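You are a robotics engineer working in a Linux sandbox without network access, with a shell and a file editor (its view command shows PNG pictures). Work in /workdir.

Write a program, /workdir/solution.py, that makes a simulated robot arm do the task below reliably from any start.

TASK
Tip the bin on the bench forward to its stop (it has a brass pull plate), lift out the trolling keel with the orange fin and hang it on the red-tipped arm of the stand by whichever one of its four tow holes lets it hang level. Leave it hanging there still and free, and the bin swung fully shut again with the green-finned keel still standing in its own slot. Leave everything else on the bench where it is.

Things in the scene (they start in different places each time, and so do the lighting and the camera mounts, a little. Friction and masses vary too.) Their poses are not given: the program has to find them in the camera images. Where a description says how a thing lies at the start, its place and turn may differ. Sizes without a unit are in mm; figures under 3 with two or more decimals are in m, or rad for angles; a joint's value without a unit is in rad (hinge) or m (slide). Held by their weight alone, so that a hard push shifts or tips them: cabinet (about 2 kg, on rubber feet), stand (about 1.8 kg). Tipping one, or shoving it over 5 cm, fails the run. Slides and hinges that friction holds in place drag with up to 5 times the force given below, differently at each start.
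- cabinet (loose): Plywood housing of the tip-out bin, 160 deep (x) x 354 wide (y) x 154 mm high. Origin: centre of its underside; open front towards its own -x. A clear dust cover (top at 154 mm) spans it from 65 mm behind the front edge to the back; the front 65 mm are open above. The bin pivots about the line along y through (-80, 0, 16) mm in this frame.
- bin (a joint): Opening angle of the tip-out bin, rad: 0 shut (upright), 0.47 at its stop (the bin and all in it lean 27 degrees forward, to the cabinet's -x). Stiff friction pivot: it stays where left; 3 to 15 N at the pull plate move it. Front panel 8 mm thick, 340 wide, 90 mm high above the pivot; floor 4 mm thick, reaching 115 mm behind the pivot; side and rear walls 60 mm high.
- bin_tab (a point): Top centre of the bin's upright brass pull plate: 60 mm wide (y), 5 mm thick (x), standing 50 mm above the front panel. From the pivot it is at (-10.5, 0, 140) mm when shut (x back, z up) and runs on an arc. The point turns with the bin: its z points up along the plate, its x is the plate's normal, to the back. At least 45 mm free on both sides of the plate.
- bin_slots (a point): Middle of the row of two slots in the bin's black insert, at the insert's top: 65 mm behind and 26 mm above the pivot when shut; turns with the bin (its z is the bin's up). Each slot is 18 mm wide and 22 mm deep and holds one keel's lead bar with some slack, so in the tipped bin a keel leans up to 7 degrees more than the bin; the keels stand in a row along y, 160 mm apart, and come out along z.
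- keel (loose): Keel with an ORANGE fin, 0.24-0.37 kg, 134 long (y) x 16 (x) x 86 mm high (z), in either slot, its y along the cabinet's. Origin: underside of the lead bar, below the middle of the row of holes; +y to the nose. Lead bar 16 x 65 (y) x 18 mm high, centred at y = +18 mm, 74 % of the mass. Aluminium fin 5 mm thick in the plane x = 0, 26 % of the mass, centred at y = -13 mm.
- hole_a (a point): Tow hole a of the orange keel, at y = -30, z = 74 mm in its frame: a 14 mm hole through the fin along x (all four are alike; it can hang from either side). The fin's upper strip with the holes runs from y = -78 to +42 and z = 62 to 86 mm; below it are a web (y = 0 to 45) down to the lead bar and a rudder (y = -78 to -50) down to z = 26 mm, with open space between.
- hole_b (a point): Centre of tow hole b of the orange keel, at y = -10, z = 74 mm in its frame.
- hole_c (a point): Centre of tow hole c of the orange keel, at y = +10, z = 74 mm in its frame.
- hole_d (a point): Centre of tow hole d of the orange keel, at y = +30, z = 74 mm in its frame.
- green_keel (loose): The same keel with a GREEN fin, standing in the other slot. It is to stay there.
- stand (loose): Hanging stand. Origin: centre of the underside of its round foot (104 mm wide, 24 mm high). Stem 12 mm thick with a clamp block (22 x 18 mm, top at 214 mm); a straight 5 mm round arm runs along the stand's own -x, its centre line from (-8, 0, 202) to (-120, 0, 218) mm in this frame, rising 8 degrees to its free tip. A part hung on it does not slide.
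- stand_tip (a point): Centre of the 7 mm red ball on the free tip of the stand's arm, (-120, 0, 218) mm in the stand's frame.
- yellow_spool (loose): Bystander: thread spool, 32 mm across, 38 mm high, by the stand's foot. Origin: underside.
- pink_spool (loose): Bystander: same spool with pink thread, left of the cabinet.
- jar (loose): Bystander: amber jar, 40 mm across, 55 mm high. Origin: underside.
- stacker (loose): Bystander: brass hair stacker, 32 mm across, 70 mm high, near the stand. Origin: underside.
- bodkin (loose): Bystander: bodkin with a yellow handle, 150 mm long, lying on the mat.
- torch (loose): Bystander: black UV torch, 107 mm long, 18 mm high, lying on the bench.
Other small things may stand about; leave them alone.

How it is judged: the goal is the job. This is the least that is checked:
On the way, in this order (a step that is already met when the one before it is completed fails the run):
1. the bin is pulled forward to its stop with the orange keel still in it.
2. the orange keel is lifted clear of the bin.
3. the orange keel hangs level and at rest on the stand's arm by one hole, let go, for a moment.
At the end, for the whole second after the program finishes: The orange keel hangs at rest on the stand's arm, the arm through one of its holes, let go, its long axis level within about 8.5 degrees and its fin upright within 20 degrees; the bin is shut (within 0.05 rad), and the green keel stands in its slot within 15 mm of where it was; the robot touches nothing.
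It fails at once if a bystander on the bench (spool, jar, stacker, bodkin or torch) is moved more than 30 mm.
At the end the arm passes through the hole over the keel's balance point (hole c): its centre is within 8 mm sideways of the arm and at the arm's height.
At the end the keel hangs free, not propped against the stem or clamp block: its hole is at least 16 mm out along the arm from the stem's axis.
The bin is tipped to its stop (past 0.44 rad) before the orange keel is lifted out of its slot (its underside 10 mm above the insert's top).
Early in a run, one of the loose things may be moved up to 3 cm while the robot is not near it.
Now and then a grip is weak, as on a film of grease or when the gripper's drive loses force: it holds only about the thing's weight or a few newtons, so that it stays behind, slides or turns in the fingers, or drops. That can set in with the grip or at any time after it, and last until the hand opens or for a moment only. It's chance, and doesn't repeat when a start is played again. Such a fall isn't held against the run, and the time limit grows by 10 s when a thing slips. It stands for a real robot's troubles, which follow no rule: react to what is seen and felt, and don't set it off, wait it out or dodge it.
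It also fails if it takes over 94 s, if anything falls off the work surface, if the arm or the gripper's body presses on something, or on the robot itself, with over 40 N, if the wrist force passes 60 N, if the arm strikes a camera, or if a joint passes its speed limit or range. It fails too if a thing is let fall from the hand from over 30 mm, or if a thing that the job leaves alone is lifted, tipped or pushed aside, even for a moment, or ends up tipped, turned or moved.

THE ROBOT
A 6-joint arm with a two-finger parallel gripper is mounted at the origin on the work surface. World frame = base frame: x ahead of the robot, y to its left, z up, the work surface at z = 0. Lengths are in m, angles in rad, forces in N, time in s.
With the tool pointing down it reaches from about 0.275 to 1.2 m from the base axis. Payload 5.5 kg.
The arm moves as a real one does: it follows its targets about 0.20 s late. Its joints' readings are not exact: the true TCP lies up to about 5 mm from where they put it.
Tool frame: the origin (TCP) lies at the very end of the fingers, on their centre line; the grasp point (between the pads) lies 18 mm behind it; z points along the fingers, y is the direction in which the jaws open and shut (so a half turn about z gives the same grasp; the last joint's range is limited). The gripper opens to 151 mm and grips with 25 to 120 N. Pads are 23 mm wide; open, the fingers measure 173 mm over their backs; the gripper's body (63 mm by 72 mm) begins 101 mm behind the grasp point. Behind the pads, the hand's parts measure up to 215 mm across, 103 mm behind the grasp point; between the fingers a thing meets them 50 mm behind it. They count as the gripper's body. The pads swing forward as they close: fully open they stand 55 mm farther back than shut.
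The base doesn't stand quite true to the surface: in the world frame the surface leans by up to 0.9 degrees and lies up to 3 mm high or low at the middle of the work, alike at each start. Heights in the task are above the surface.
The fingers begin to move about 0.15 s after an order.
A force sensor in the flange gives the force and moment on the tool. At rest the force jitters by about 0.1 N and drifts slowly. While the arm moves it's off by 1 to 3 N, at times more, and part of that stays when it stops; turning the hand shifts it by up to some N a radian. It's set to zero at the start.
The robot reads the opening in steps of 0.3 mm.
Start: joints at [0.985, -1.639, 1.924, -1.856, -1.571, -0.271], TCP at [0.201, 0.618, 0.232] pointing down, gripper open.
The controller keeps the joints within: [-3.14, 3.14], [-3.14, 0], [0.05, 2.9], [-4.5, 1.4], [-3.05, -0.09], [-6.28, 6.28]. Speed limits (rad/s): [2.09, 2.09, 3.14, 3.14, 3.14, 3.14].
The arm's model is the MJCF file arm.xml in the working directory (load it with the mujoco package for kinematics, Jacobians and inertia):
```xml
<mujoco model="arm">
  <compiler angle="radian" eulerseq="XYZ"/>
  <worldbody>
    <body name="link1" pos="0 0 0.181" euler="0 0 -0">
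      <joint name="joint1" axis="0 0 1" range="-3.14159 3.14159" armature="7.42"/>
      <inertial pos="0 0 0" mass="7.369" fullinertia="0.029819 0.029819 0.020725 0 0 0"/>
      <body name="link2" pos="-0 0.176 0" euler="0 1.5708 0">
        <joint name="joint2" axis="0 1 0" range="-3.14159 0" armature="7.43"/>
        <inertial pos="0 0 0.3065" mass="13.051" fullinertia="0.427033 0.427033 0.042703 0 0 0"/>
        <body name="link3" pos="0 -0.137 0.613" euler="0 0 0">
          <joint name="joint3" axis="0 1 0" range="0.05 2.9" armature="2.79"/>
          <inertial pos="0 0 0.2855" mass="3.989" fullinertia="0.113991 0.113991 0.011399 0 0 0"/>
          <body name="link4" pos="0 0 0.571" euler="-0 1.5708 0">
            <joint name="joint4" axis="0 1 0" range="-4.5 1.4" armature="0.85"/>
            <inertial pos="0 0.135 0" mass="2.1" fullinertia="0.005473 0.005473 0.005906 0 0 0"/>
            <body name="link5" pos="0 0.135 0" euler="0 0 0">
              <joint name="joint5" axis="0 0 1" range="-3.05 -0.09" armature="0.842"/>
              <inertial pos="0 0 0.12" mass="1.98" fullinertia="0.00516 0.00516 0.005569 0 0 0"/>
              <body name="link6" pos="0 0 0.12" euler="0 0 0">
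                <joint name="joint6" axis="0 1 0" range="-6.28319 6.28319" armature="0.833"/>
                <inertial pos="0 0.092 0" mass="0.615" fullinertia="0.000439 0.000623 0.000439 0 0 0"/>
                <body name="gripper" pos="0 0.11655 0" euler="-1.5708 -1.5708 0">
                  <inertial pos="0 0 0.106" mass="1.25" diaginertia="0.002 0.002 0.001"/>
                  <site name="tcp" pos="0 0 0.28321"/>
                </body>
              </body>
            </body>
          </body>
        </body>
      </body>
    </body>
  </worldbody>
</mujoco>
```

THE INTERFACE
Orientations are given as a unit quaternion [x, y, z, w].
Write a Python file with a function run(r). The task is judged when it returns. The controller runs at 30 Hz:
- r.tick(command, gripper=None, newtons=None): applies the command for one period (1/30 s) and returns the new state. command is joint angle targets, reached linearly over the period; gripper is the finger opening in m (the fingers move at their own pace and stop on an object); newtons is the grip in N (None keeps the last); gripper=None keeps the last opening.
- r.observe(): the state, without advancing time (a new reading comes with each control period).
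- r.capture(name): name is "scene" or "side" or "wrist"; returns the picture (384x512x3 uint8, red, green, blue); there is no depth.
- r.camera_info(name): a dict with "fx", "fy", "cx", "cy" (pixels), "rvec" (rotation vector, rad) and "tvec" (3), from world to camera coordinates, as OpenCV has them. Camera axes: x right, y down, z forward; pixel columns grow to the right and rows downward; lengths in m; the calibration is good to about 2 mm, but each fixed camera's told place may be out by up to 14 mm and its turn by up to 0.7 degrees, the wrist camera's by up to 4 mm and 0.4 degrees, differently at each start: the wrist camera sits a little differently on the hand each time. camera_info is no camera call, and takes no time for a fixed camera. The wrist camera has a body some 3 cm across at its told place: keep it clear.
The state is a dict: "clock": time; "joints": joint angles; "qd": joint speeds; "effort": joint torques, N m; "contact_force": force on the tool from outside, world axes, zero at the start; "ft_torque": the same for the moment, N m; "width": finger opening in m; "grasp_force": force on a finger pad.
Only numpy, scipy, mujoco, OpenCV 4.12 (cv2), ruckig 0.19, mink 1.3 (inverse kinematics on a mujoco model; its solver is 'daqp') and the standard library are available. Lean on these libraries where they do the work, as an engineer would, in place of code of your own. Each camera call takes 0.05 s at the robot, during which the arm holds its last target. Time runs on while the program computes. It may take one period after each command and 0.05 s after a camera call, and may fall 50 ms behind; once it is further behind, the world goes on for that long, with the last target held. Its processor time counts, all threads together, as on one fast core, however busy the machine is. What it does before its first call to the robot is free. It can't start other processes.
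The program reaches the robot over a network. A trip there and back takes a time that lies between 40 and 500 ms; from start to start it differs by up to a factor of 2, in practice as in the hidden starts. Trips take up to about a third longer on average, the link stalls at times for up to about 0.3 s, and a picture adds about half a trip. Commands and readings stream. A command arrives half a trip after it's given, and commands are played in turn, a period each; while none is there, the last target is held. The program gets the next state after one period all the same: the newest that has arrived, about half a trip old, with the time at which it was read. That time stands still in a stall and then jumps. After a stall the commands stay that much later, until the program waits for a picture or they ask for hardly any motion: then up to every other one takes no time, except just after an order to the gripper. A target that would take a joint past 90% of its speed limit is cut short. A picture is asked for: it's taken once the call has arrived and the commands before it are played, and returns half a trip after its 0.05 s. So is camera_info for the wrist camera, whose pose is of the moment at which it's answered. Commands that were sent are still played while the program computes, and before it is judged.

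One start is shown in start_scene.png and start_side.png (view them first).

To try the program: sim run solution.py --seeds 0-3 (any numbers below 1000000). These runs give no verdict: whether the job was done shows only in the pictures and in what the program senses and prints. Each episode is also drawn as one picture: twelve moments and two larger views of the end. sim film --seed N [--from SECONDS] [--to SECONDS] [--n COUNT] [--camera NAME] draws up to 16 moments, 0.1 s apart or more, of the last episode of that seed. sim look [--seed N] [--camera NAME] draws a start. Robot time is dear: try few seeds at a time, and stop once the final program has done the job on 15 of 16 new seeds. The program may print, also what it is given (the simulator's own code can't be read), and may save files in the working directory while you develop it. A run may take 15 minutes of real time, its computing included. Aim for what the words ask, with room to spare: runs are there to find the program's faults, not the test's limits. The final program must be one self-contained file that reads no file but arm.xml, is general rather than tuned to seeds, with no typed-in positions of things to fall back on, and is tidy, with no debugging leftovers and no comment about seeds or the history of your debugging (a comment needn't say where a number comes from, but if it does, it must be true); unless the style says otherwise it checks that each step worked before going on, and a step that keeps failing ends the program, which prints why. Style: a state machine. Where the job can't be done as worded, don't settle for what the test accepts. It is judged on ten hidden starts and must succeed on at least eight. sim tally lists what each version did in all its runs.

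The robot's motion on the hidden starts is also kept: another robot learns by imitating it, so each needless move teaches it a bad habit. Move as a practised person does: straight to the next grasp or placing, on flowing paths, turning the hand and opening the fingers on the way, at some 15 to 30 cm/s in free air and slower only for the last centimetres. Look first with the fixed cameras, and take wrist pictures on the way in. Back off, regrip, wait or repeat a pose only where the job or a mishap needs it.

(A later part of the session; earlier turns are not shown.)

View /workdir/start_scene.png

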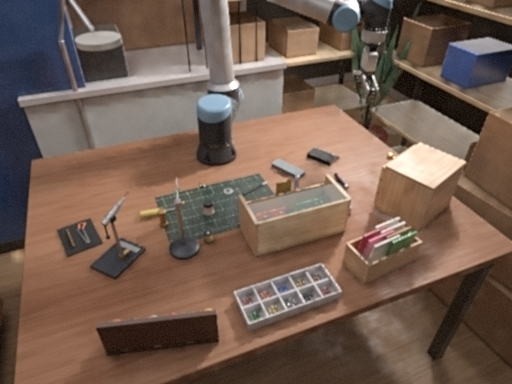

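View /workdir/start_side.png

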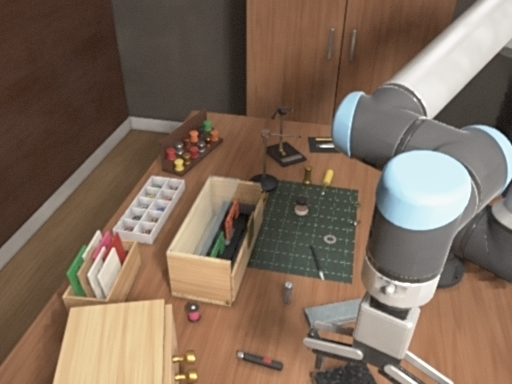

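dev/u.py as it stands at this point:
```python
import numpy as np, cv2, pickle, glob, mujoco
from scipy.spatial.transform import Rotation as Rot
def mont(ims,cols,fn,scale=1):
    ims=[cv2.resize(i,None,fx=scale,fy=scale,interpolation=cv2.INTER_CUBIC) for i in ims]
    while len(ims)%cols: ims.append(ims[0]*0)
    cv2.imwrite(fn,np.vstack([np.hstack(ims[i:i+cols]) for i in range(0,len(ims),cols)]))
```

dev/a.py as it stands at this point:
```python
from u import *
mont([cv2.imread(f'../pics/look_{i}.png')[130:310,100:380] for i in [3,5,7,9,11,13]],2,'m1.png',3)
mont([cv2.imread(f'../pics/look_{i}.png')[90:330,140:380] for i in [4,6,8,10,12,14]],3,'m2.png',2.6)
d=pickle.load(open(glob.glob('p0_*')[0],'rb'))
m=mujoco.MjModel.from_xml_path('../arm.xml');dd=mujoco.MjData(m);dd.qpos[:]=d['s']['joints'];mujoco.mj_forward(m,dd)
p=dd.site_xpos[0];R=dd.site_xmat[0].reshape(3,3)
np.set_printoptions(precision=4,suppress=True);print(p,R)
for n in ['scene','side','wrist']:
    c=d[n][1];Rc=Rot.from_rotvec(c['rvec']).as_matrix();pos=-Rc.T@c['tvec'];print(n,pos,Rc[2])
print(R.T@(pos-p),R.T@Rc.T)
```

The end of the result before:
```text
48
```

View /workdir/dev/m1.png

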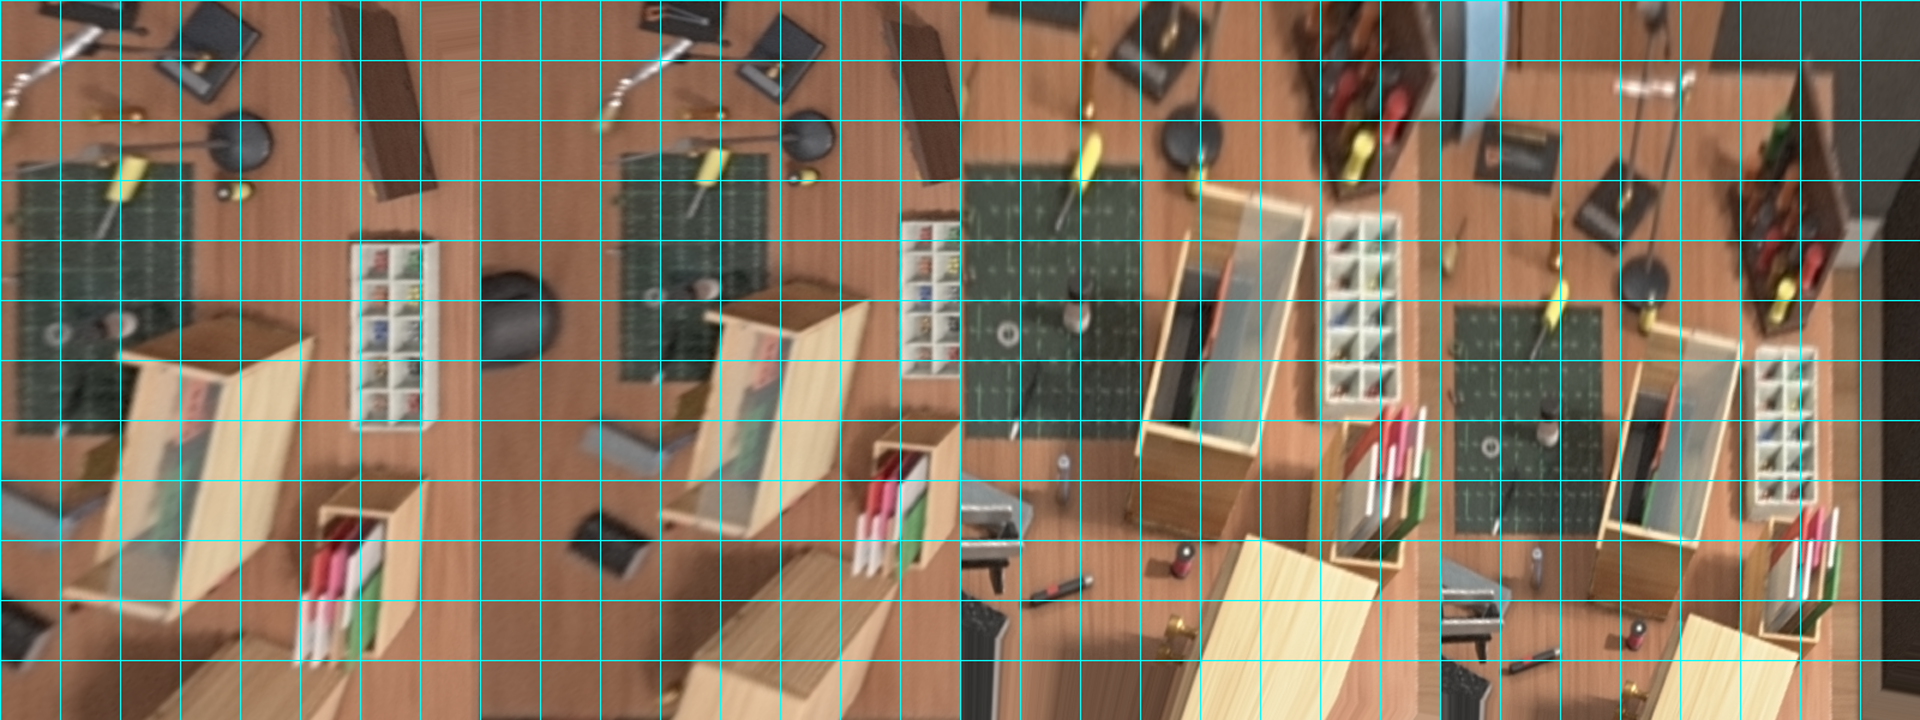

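```bash
cd /workdir; cat > dev/p1.py <<'E'
import numpy as np, cv2, pickle, time, mujoco, mink
from scipy.spatial.transform import Rotation as Rot
m=mujoco.MjModel.from_xml_path('arm.xml');cfg=mink.Configuration(m)
task=mink.FrameTask('tcp','site',1.0,0.5)
DOWN=np.array([[0,1,0],[1,0,0],[0,0,-1.]])
def rot(p): return Rot.from_euler('ZYX',[p[3],-p[4],p[5]]).as_matrix()@DOWN
def ik(p):
    task.set_target(mink.SE3.from_rotation_and_translation(mink.SO3.from_matrix(rot(p)),p[:3]))
    for _ in range(3): cfg.integrate_inplace(mink.solve_ik(cfg,[task],1.0,'daqp',1e-8),1.0)
    return cfg.q.copy()
def run(r):
    s=r.observe();cfg.update(s['joints']);log=[];pics=[]
    cur=np.array([.2013,.6181,.232,-0.3148,0,0])
    def go(p,g=None):
        nonlocal cur
        p=np.array(p,float);n=int(30*(np.linalg.norm(p[:3]-cur[:3])/0.25+0.7))
        for t in np.linspace(0,1,n):
            q=ik(cur+(p-cur)*(3*t*t-2*t**3));log.append((q,r.tick(q,g)))
        cur=p
        for i in range(8): log.append((q,r.tick(q)))
    def snap(names=('wrist',)):
        for n in names:
            a=r.observe();im=r.capture(n);b=r.observe();pics.append((n,im,r.camera_info(n),a,b,r.observe()))
    snap(('wrist','scene','side'))
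    y=0.207
    go([.50,.22,.32,y,0,0],0.04);snap()
    go([.55,.09,.30,y,0,0]);snap()
    go([.52,.09,.225,y,0,0],0.03);snap(('wrist','scene','side'))
    go([.48,.03,.22,y,.47,0],0.005);snap(('wrist','scene','side'))
    go([.47,-.30,.32,0,0,0]);snap()
    go([.44,-.39,.27,0,0,0]);snap(('wrist','scene','side'))
    pickle.dump((log,pics),open('/workdir/dev/p1.pkl','wb'))
E
sim run dev/p1.py --seeds 1; cd dev; cat > a.py <<'E'
from u import *
log,pics=pickle.load(open('p1.pkl','rb'))
mont([p[1][...,::-1] for p in pics if p[0]=='wrist'][1:],2,'m1.png',1.7)
mont([p[1][...,::-1] for p in pics if p[0]!='wrist'][2:],2,'m2.png',1.7)
m=mujoco.MjModel.from_xml_path('../arm.xml');dd=mujoco.MjData(m)
np.set_printoptions(precision=4,suppress=True,linewidth=200)
for n,im,c,a,b,e in pics:
  if n=='wrist':
    dd.qpos[:]=e['joints'];mujoco.mj_forward(m,dd);p=dd.site_xpos[0];R=dd.site_xmat[0].reshape(3,3)
    Rc=Rot.from_rotvec(c['rvec']).as_matrix();pos=-Rc.T@c['tvec']
    print(a['clock'],b['clock'],e['clock'],p,R.T@(pos-p),Rot.from_matrix(R.T@Rc.T).as_rotvec(),np.abs(b['joints']-e['joints']).max(),e['width'],e['contact_force'])
for q,s in log[:100:3]: print(round(s['clock'],3),q[0],s['joints'][0],s['width'],s['contact_force'])
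E
python a.py
```

View /workdir/dev/m1.png

View /workdir/dev/m2.png

```text
seed 1: ran (17.82 s)
  peaks (forces smoothed over 0.04 s; joint_speed as a share of its limit): {'wrist_N': 1.39, 'joint_speed': 0.37}
seed 1 drawn, picture: /workdir/pics/film_2_1.png
1 run
0.0 0.225 0.3833 [0.2013 0.6181 0.232 ] [ 0.0803  0.0013 -0.2239] [-0.24   -0.2406  1.5575] 5.188554006485546e-05 0.15069600000000002 [ 0.0953  0.1751 -0.1298]
3.9583 4.275 4.45 [0.5  0.22 0.32] [ 0.0803  0.0013 -0.2239] [-0.24   -0.2406  1.5575] 0.0004602720252384618 0.040131 [ 1.2232  2.3095 -0.273 ]
5.95 6.2667 6.45 [0.55 0.09 0.3 ] [ 0.0804  0.0013 -0.2239] [-0.24   -0.2406  1.5575] 0.0003628569176739038 0.040131 [ 1.3036  2.3164 -0.1263]
7.7167 8.0333 8.2 [0.52  0.09  0.225] [ 0.0804  0.0013 -0.2239] [-0.24   -0.2405  1.5575] 0.00027889238076750367 0.03003 [2.0708 2.2322 0.2223]
10.0417 10.35 10.525 [0.48 0.03 0.22] [ 0.0803  0.0013 -0.2239] [-0.24   -0.2406  1.5574] 0.001549120880760646 0.004914 [-0.5528  1.8561  1.4518]
13.4583 13.7833 13.95 [ 0.47 -0.3   0.32] [ 0.0804  0.0013 -0.2239] [-0.24   -0.2406  1.5575] 0.0003241822193067456 0.004914 [ 1.1651  1.5601 -0.1963]
15.325 15.6417 15.8167 [ 0.44 -0.39  0.27] [ 0.0804  0.0013 -0.2239] [-0.24   -0.2406  1.5574] 0.00021301079637114917 0.004914 [ 1.4042  1.237  -0.196 ]
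1.025 0.9849786165083136 0.9850141609143063 0.15069600000000002 [-0.212   0.0808 -0.2431]
1.125 0.9818939158444274 0.9850170485365551 0.15069600000000002 [ 0.2015  0.1277 -0.057 ]
1.225 0.97290330370263 0.9849717084999431 0.15069600000000002 [-0.0902 -0.1506 -0.1213]
1.325 0.9583388415298038 0.9847898278789277 0.15015 [-0.253   0.8623 -0.2056]
1.425 0.9384700467566477 0.9829312706222532 0.139776 [ 0.4869  0.7185 -0.2782]
1.525 0.9135303847228134 0.977434077663476 0.12558 [-0.1047  0.7506  0.0821]
1.625 0.8837435381035446 0.9669416128604005 0.10810800000000001 [-0.8325  1.6109 -0.692 ]
1.725 0.8493497646430713 0.9511643697678079 0.08790600000000001 [-1.2538  0.6651 -0.6279]
1.817 0.810632077884744 0.932115760037242 0.072618 [-0.0512  1.8878  0.2721]
1.908 0.7679411879261151 0.9089149336979951 0.057876000000000004 [0.6703 1.5452 0.8231]
2.025 0.7217172174862759 0.8735373772132744 0.040677000000000005 [-0.4407  0.8063 -0.758 ]
2.125 0.6725053649985033 0.8383102084319815 0.040131 [-0.5089  2.5329  0.0823]
2.225 0.6209622449246219 0.798804688847612 0.040131 [ 2.8627  2.2301 -0.4319]
2.325 0.5678499818285762 0.7555241202406963 0.040131 [0.9785 1.1354 0.6453]
2.425 0.5140165532051322 0.708867946088455 0.040131 [ 0.377   0.1352 -0.0938]
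2.525 0.460363319801117 0.6594512014154679 0.040131 [-0.0091  2.5193  1.484 ]
2.625 0.40780361038203233 0.6078911365856318 0.040131 [0.9515 2.04   1.4057]
2.725 0.357218685382773 0.5550064390543071 0.040131 [ 1.345  -0.6994  0.9269]
2.817 0.3094184102368067 0.5061094469519258 0.040131 [-0.0157  0.5415  1.8001]
2.925 0.2651130420765001 0.448698380997246 0.040131 [0.1331 1.116  0.6861]
3.025 0.22489999474193056 0.39705196578180624 0.040131 [ 1.5428  0.1572 -0.0389]
3.117 0.18926626705022934 0.35154031013485704 0.040131 [2.4031 0.7144 0.4158]
3.225 0.1586044986393266 0.300901194048357 0.040131 [ 2.9647  1.897  -1.3503]
3.325 0.13323906849760334 0.25784046108930586 0.040131 [ 1.0472  2.2741 -0.841 ]
3.417 0.11345838691468783 0.22201598142674064 0.040131 [3.1666 2.0045 1.1749]
3.525 0.09955019636880598 0.18463223960702538 0.040131 [-0.6558  1.9884 -0.4936]
3.625 0.09183774574855706 0.15538291898673326 0.040131 [ 2.1679  1.3531 -1.5703]
3.725 0.09032905301844642 0.1314360127159456 0.040131 [ 2.8229  2.4191 -0.9751]
3.825 0.09032905301844642 0.11314031253957726 0.040131 [ 2.1299  1.62   -0.5761]
3.925 0.09032905301844642 0.10077454733616513 0.040131 [ 1.2529  1.6017 -0.7794]
4.517 0.08974123698509079 0.09033780988178194 0.040131 [ 1.6234  2.4116 -0.2774]
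4.608 0.08146513072395747 0.09034009311375223 0.040131 [ 1.3609  2.5153 -0.5755]
4.708 0.06486642758597258 0.09033958837446651 0.040131 [ 1.4337  2.0795 -0.2759]
4.8 0.041841429768567945 0.08988523511959898 0.040131 [1.5108 3.0579 0.0029]
```

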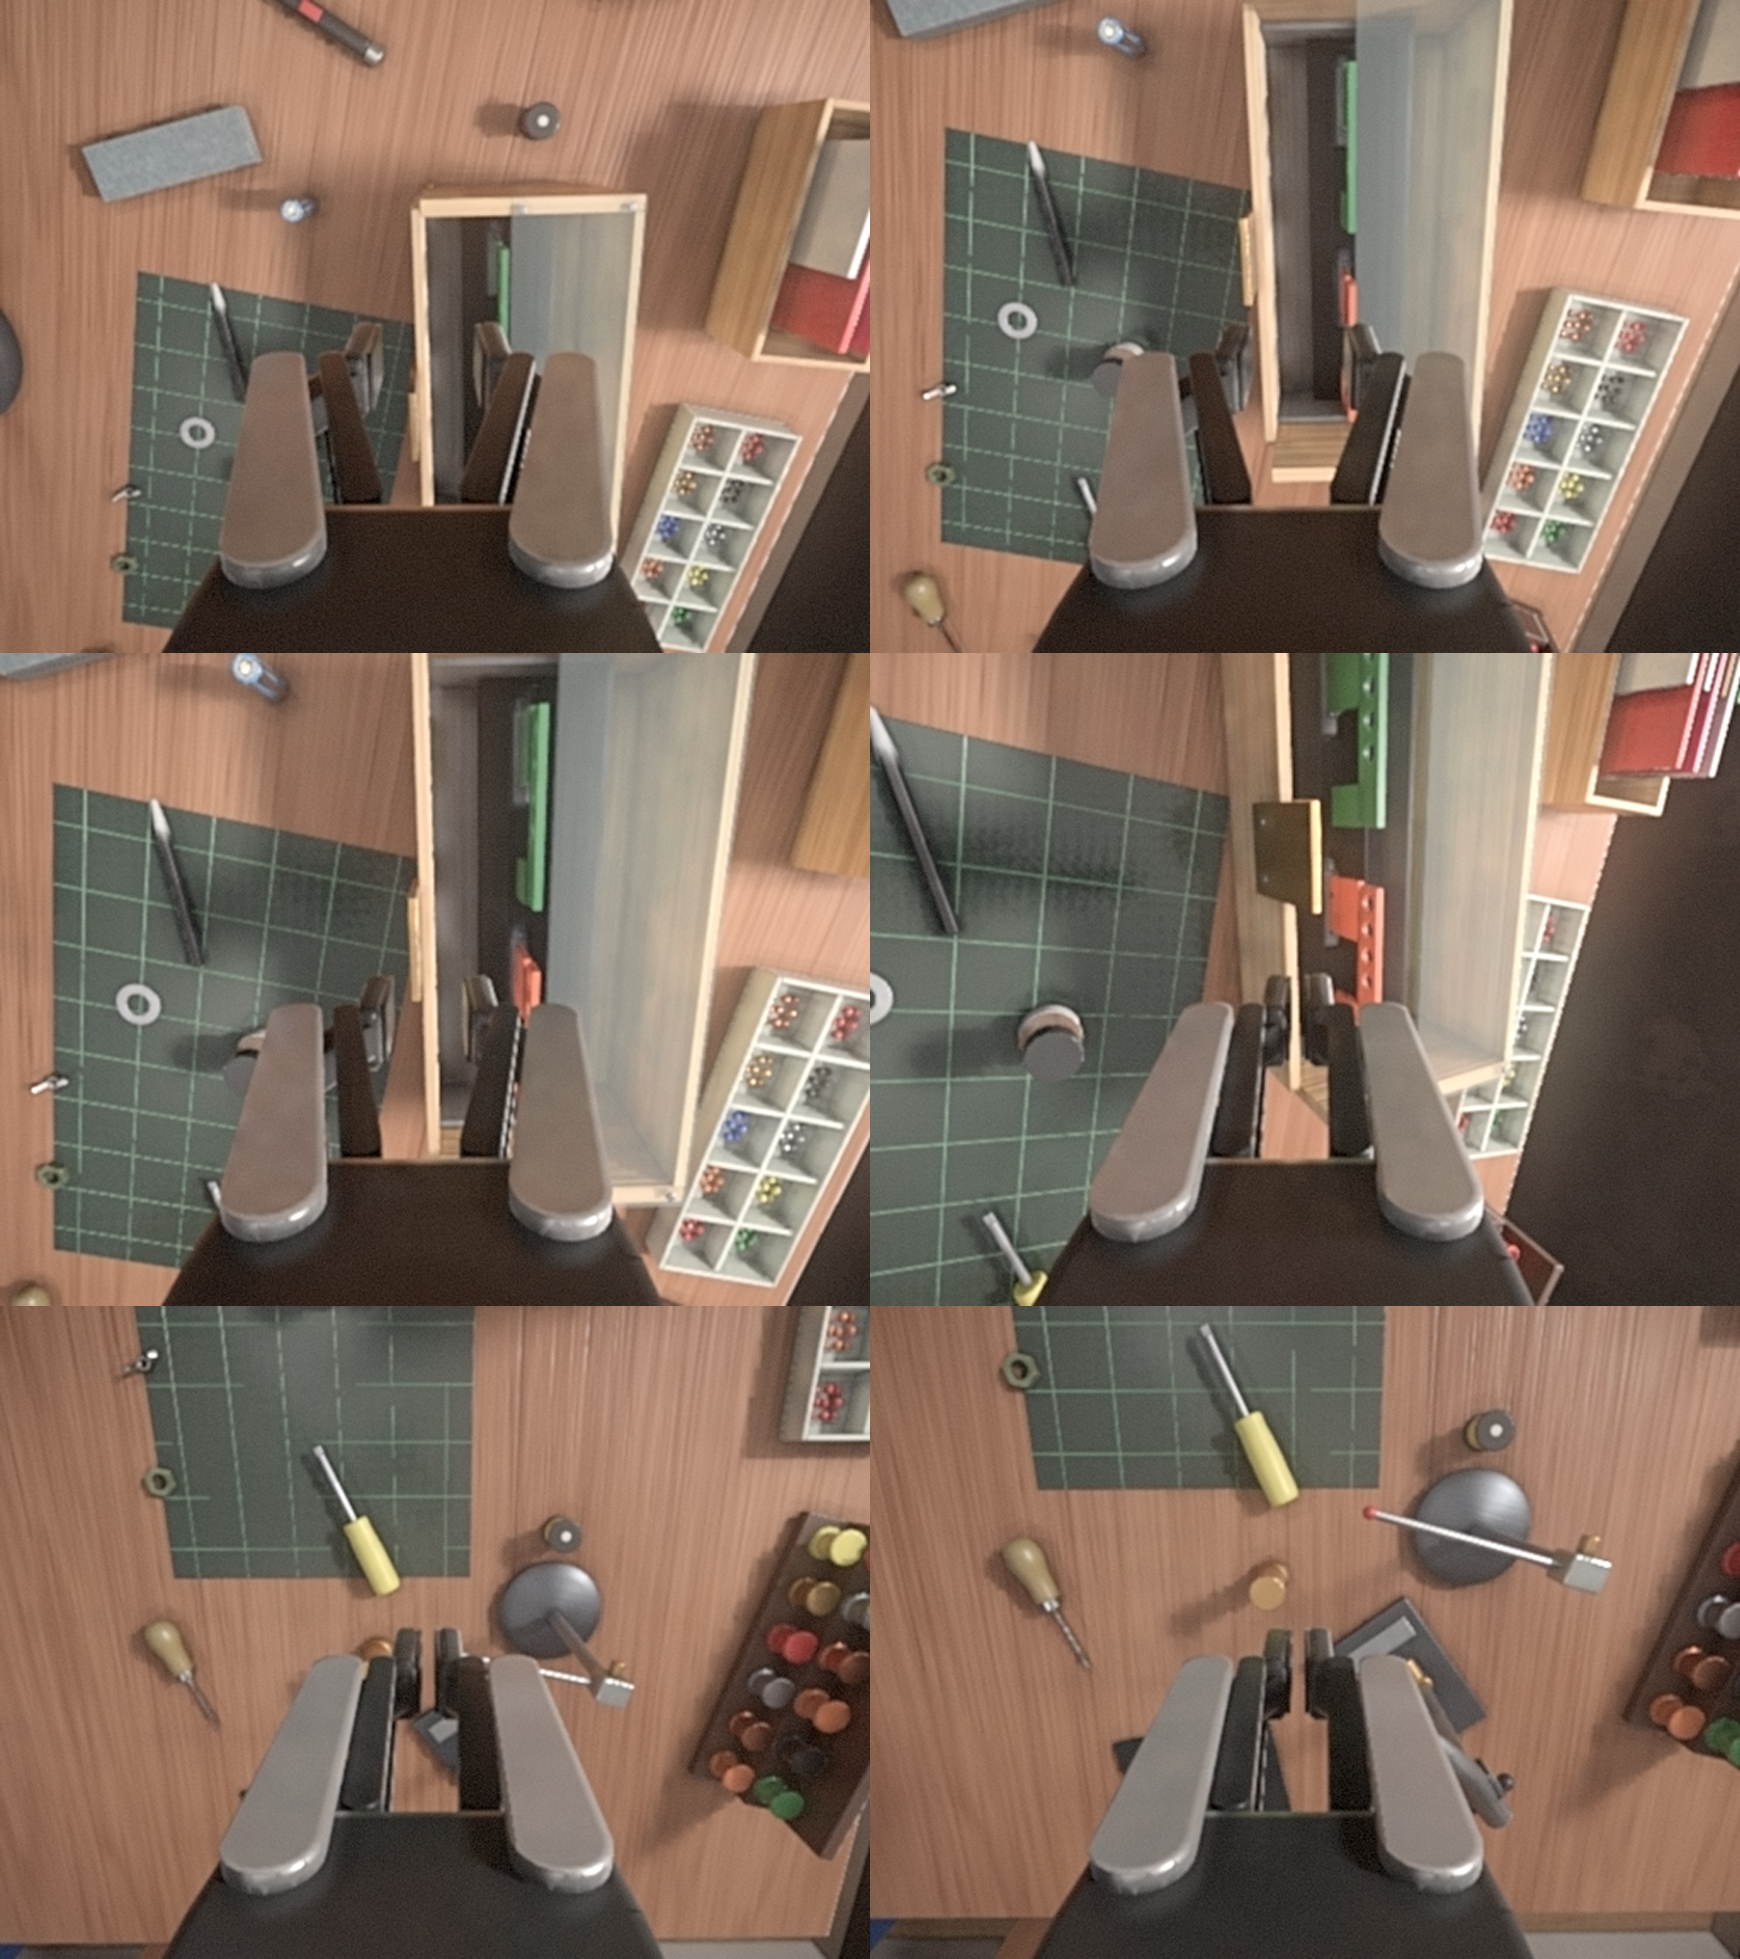

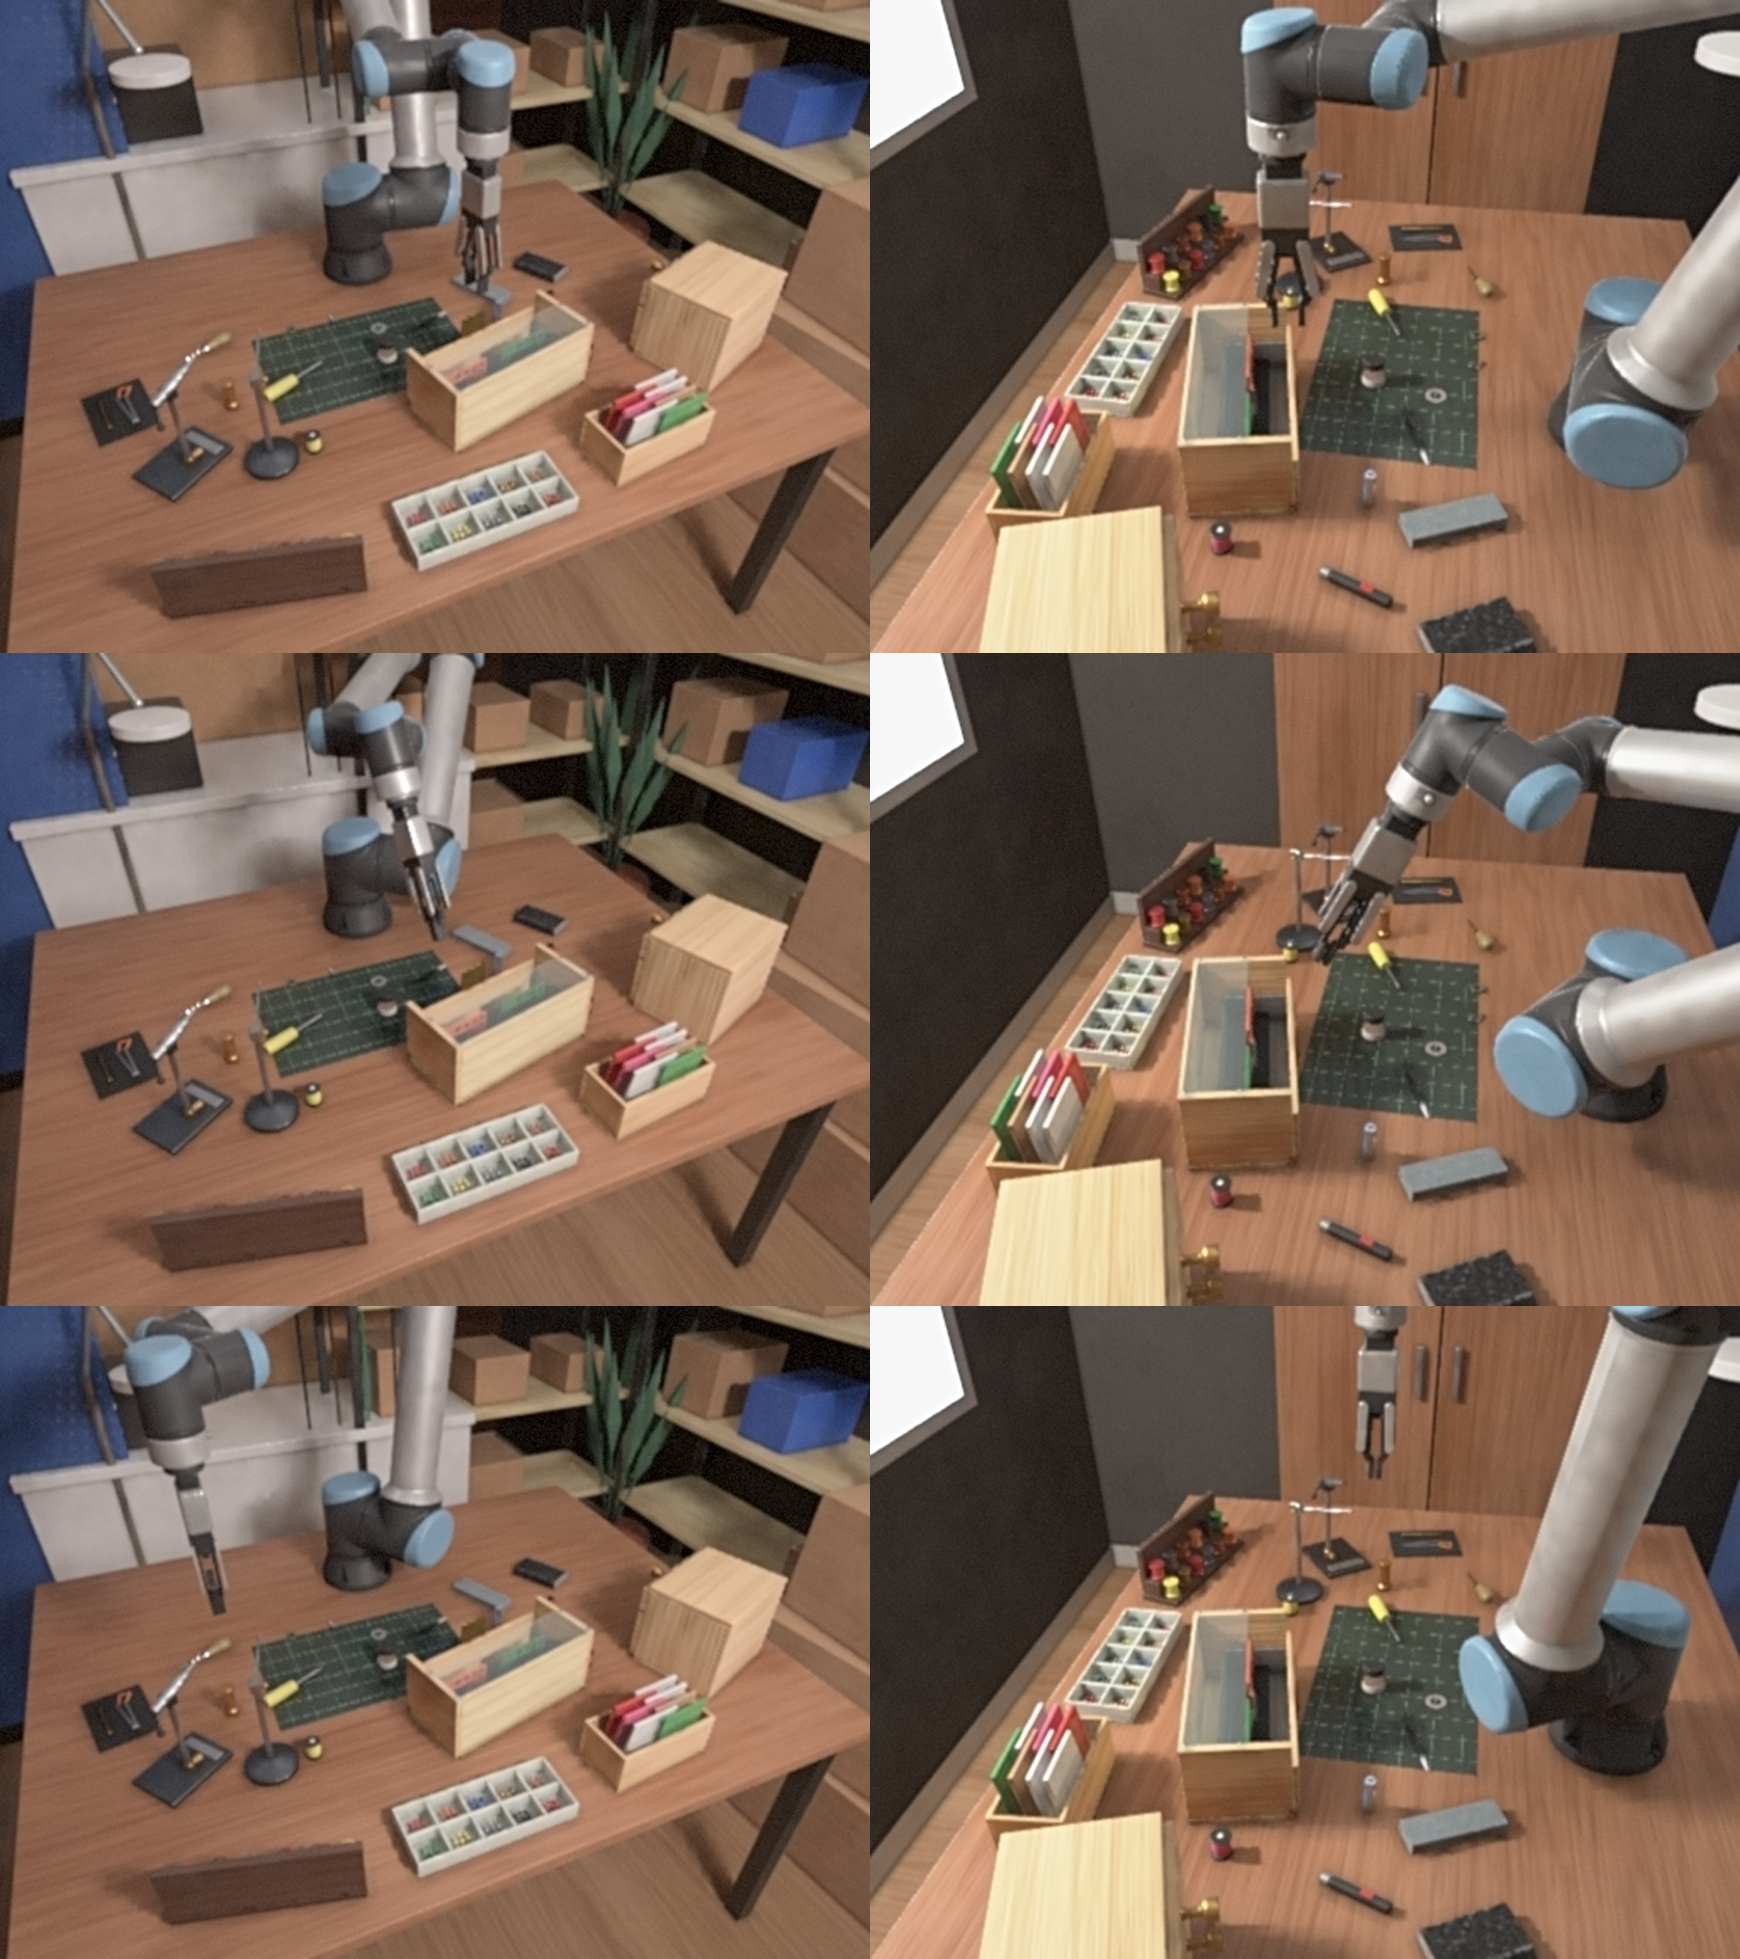

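```bash
cd /workdir/dev; cat > a.py <<'E'
from u import *
log,pics=pickle.load(open('p1.pkl','rb'))
w=[p[1][...,::-1] for p in pics if p[0]=='wrist']
mont([w[1][90:240,210:410],w[4][70:220,170:370],w[3][160:310,160:360],w[6][80:230,260:460],w[6][170:320,160:360],w[2][0:150,200:400]],2,'m1.png',4.5)
E
python a.py
```

View /workdir/dev/m1.png

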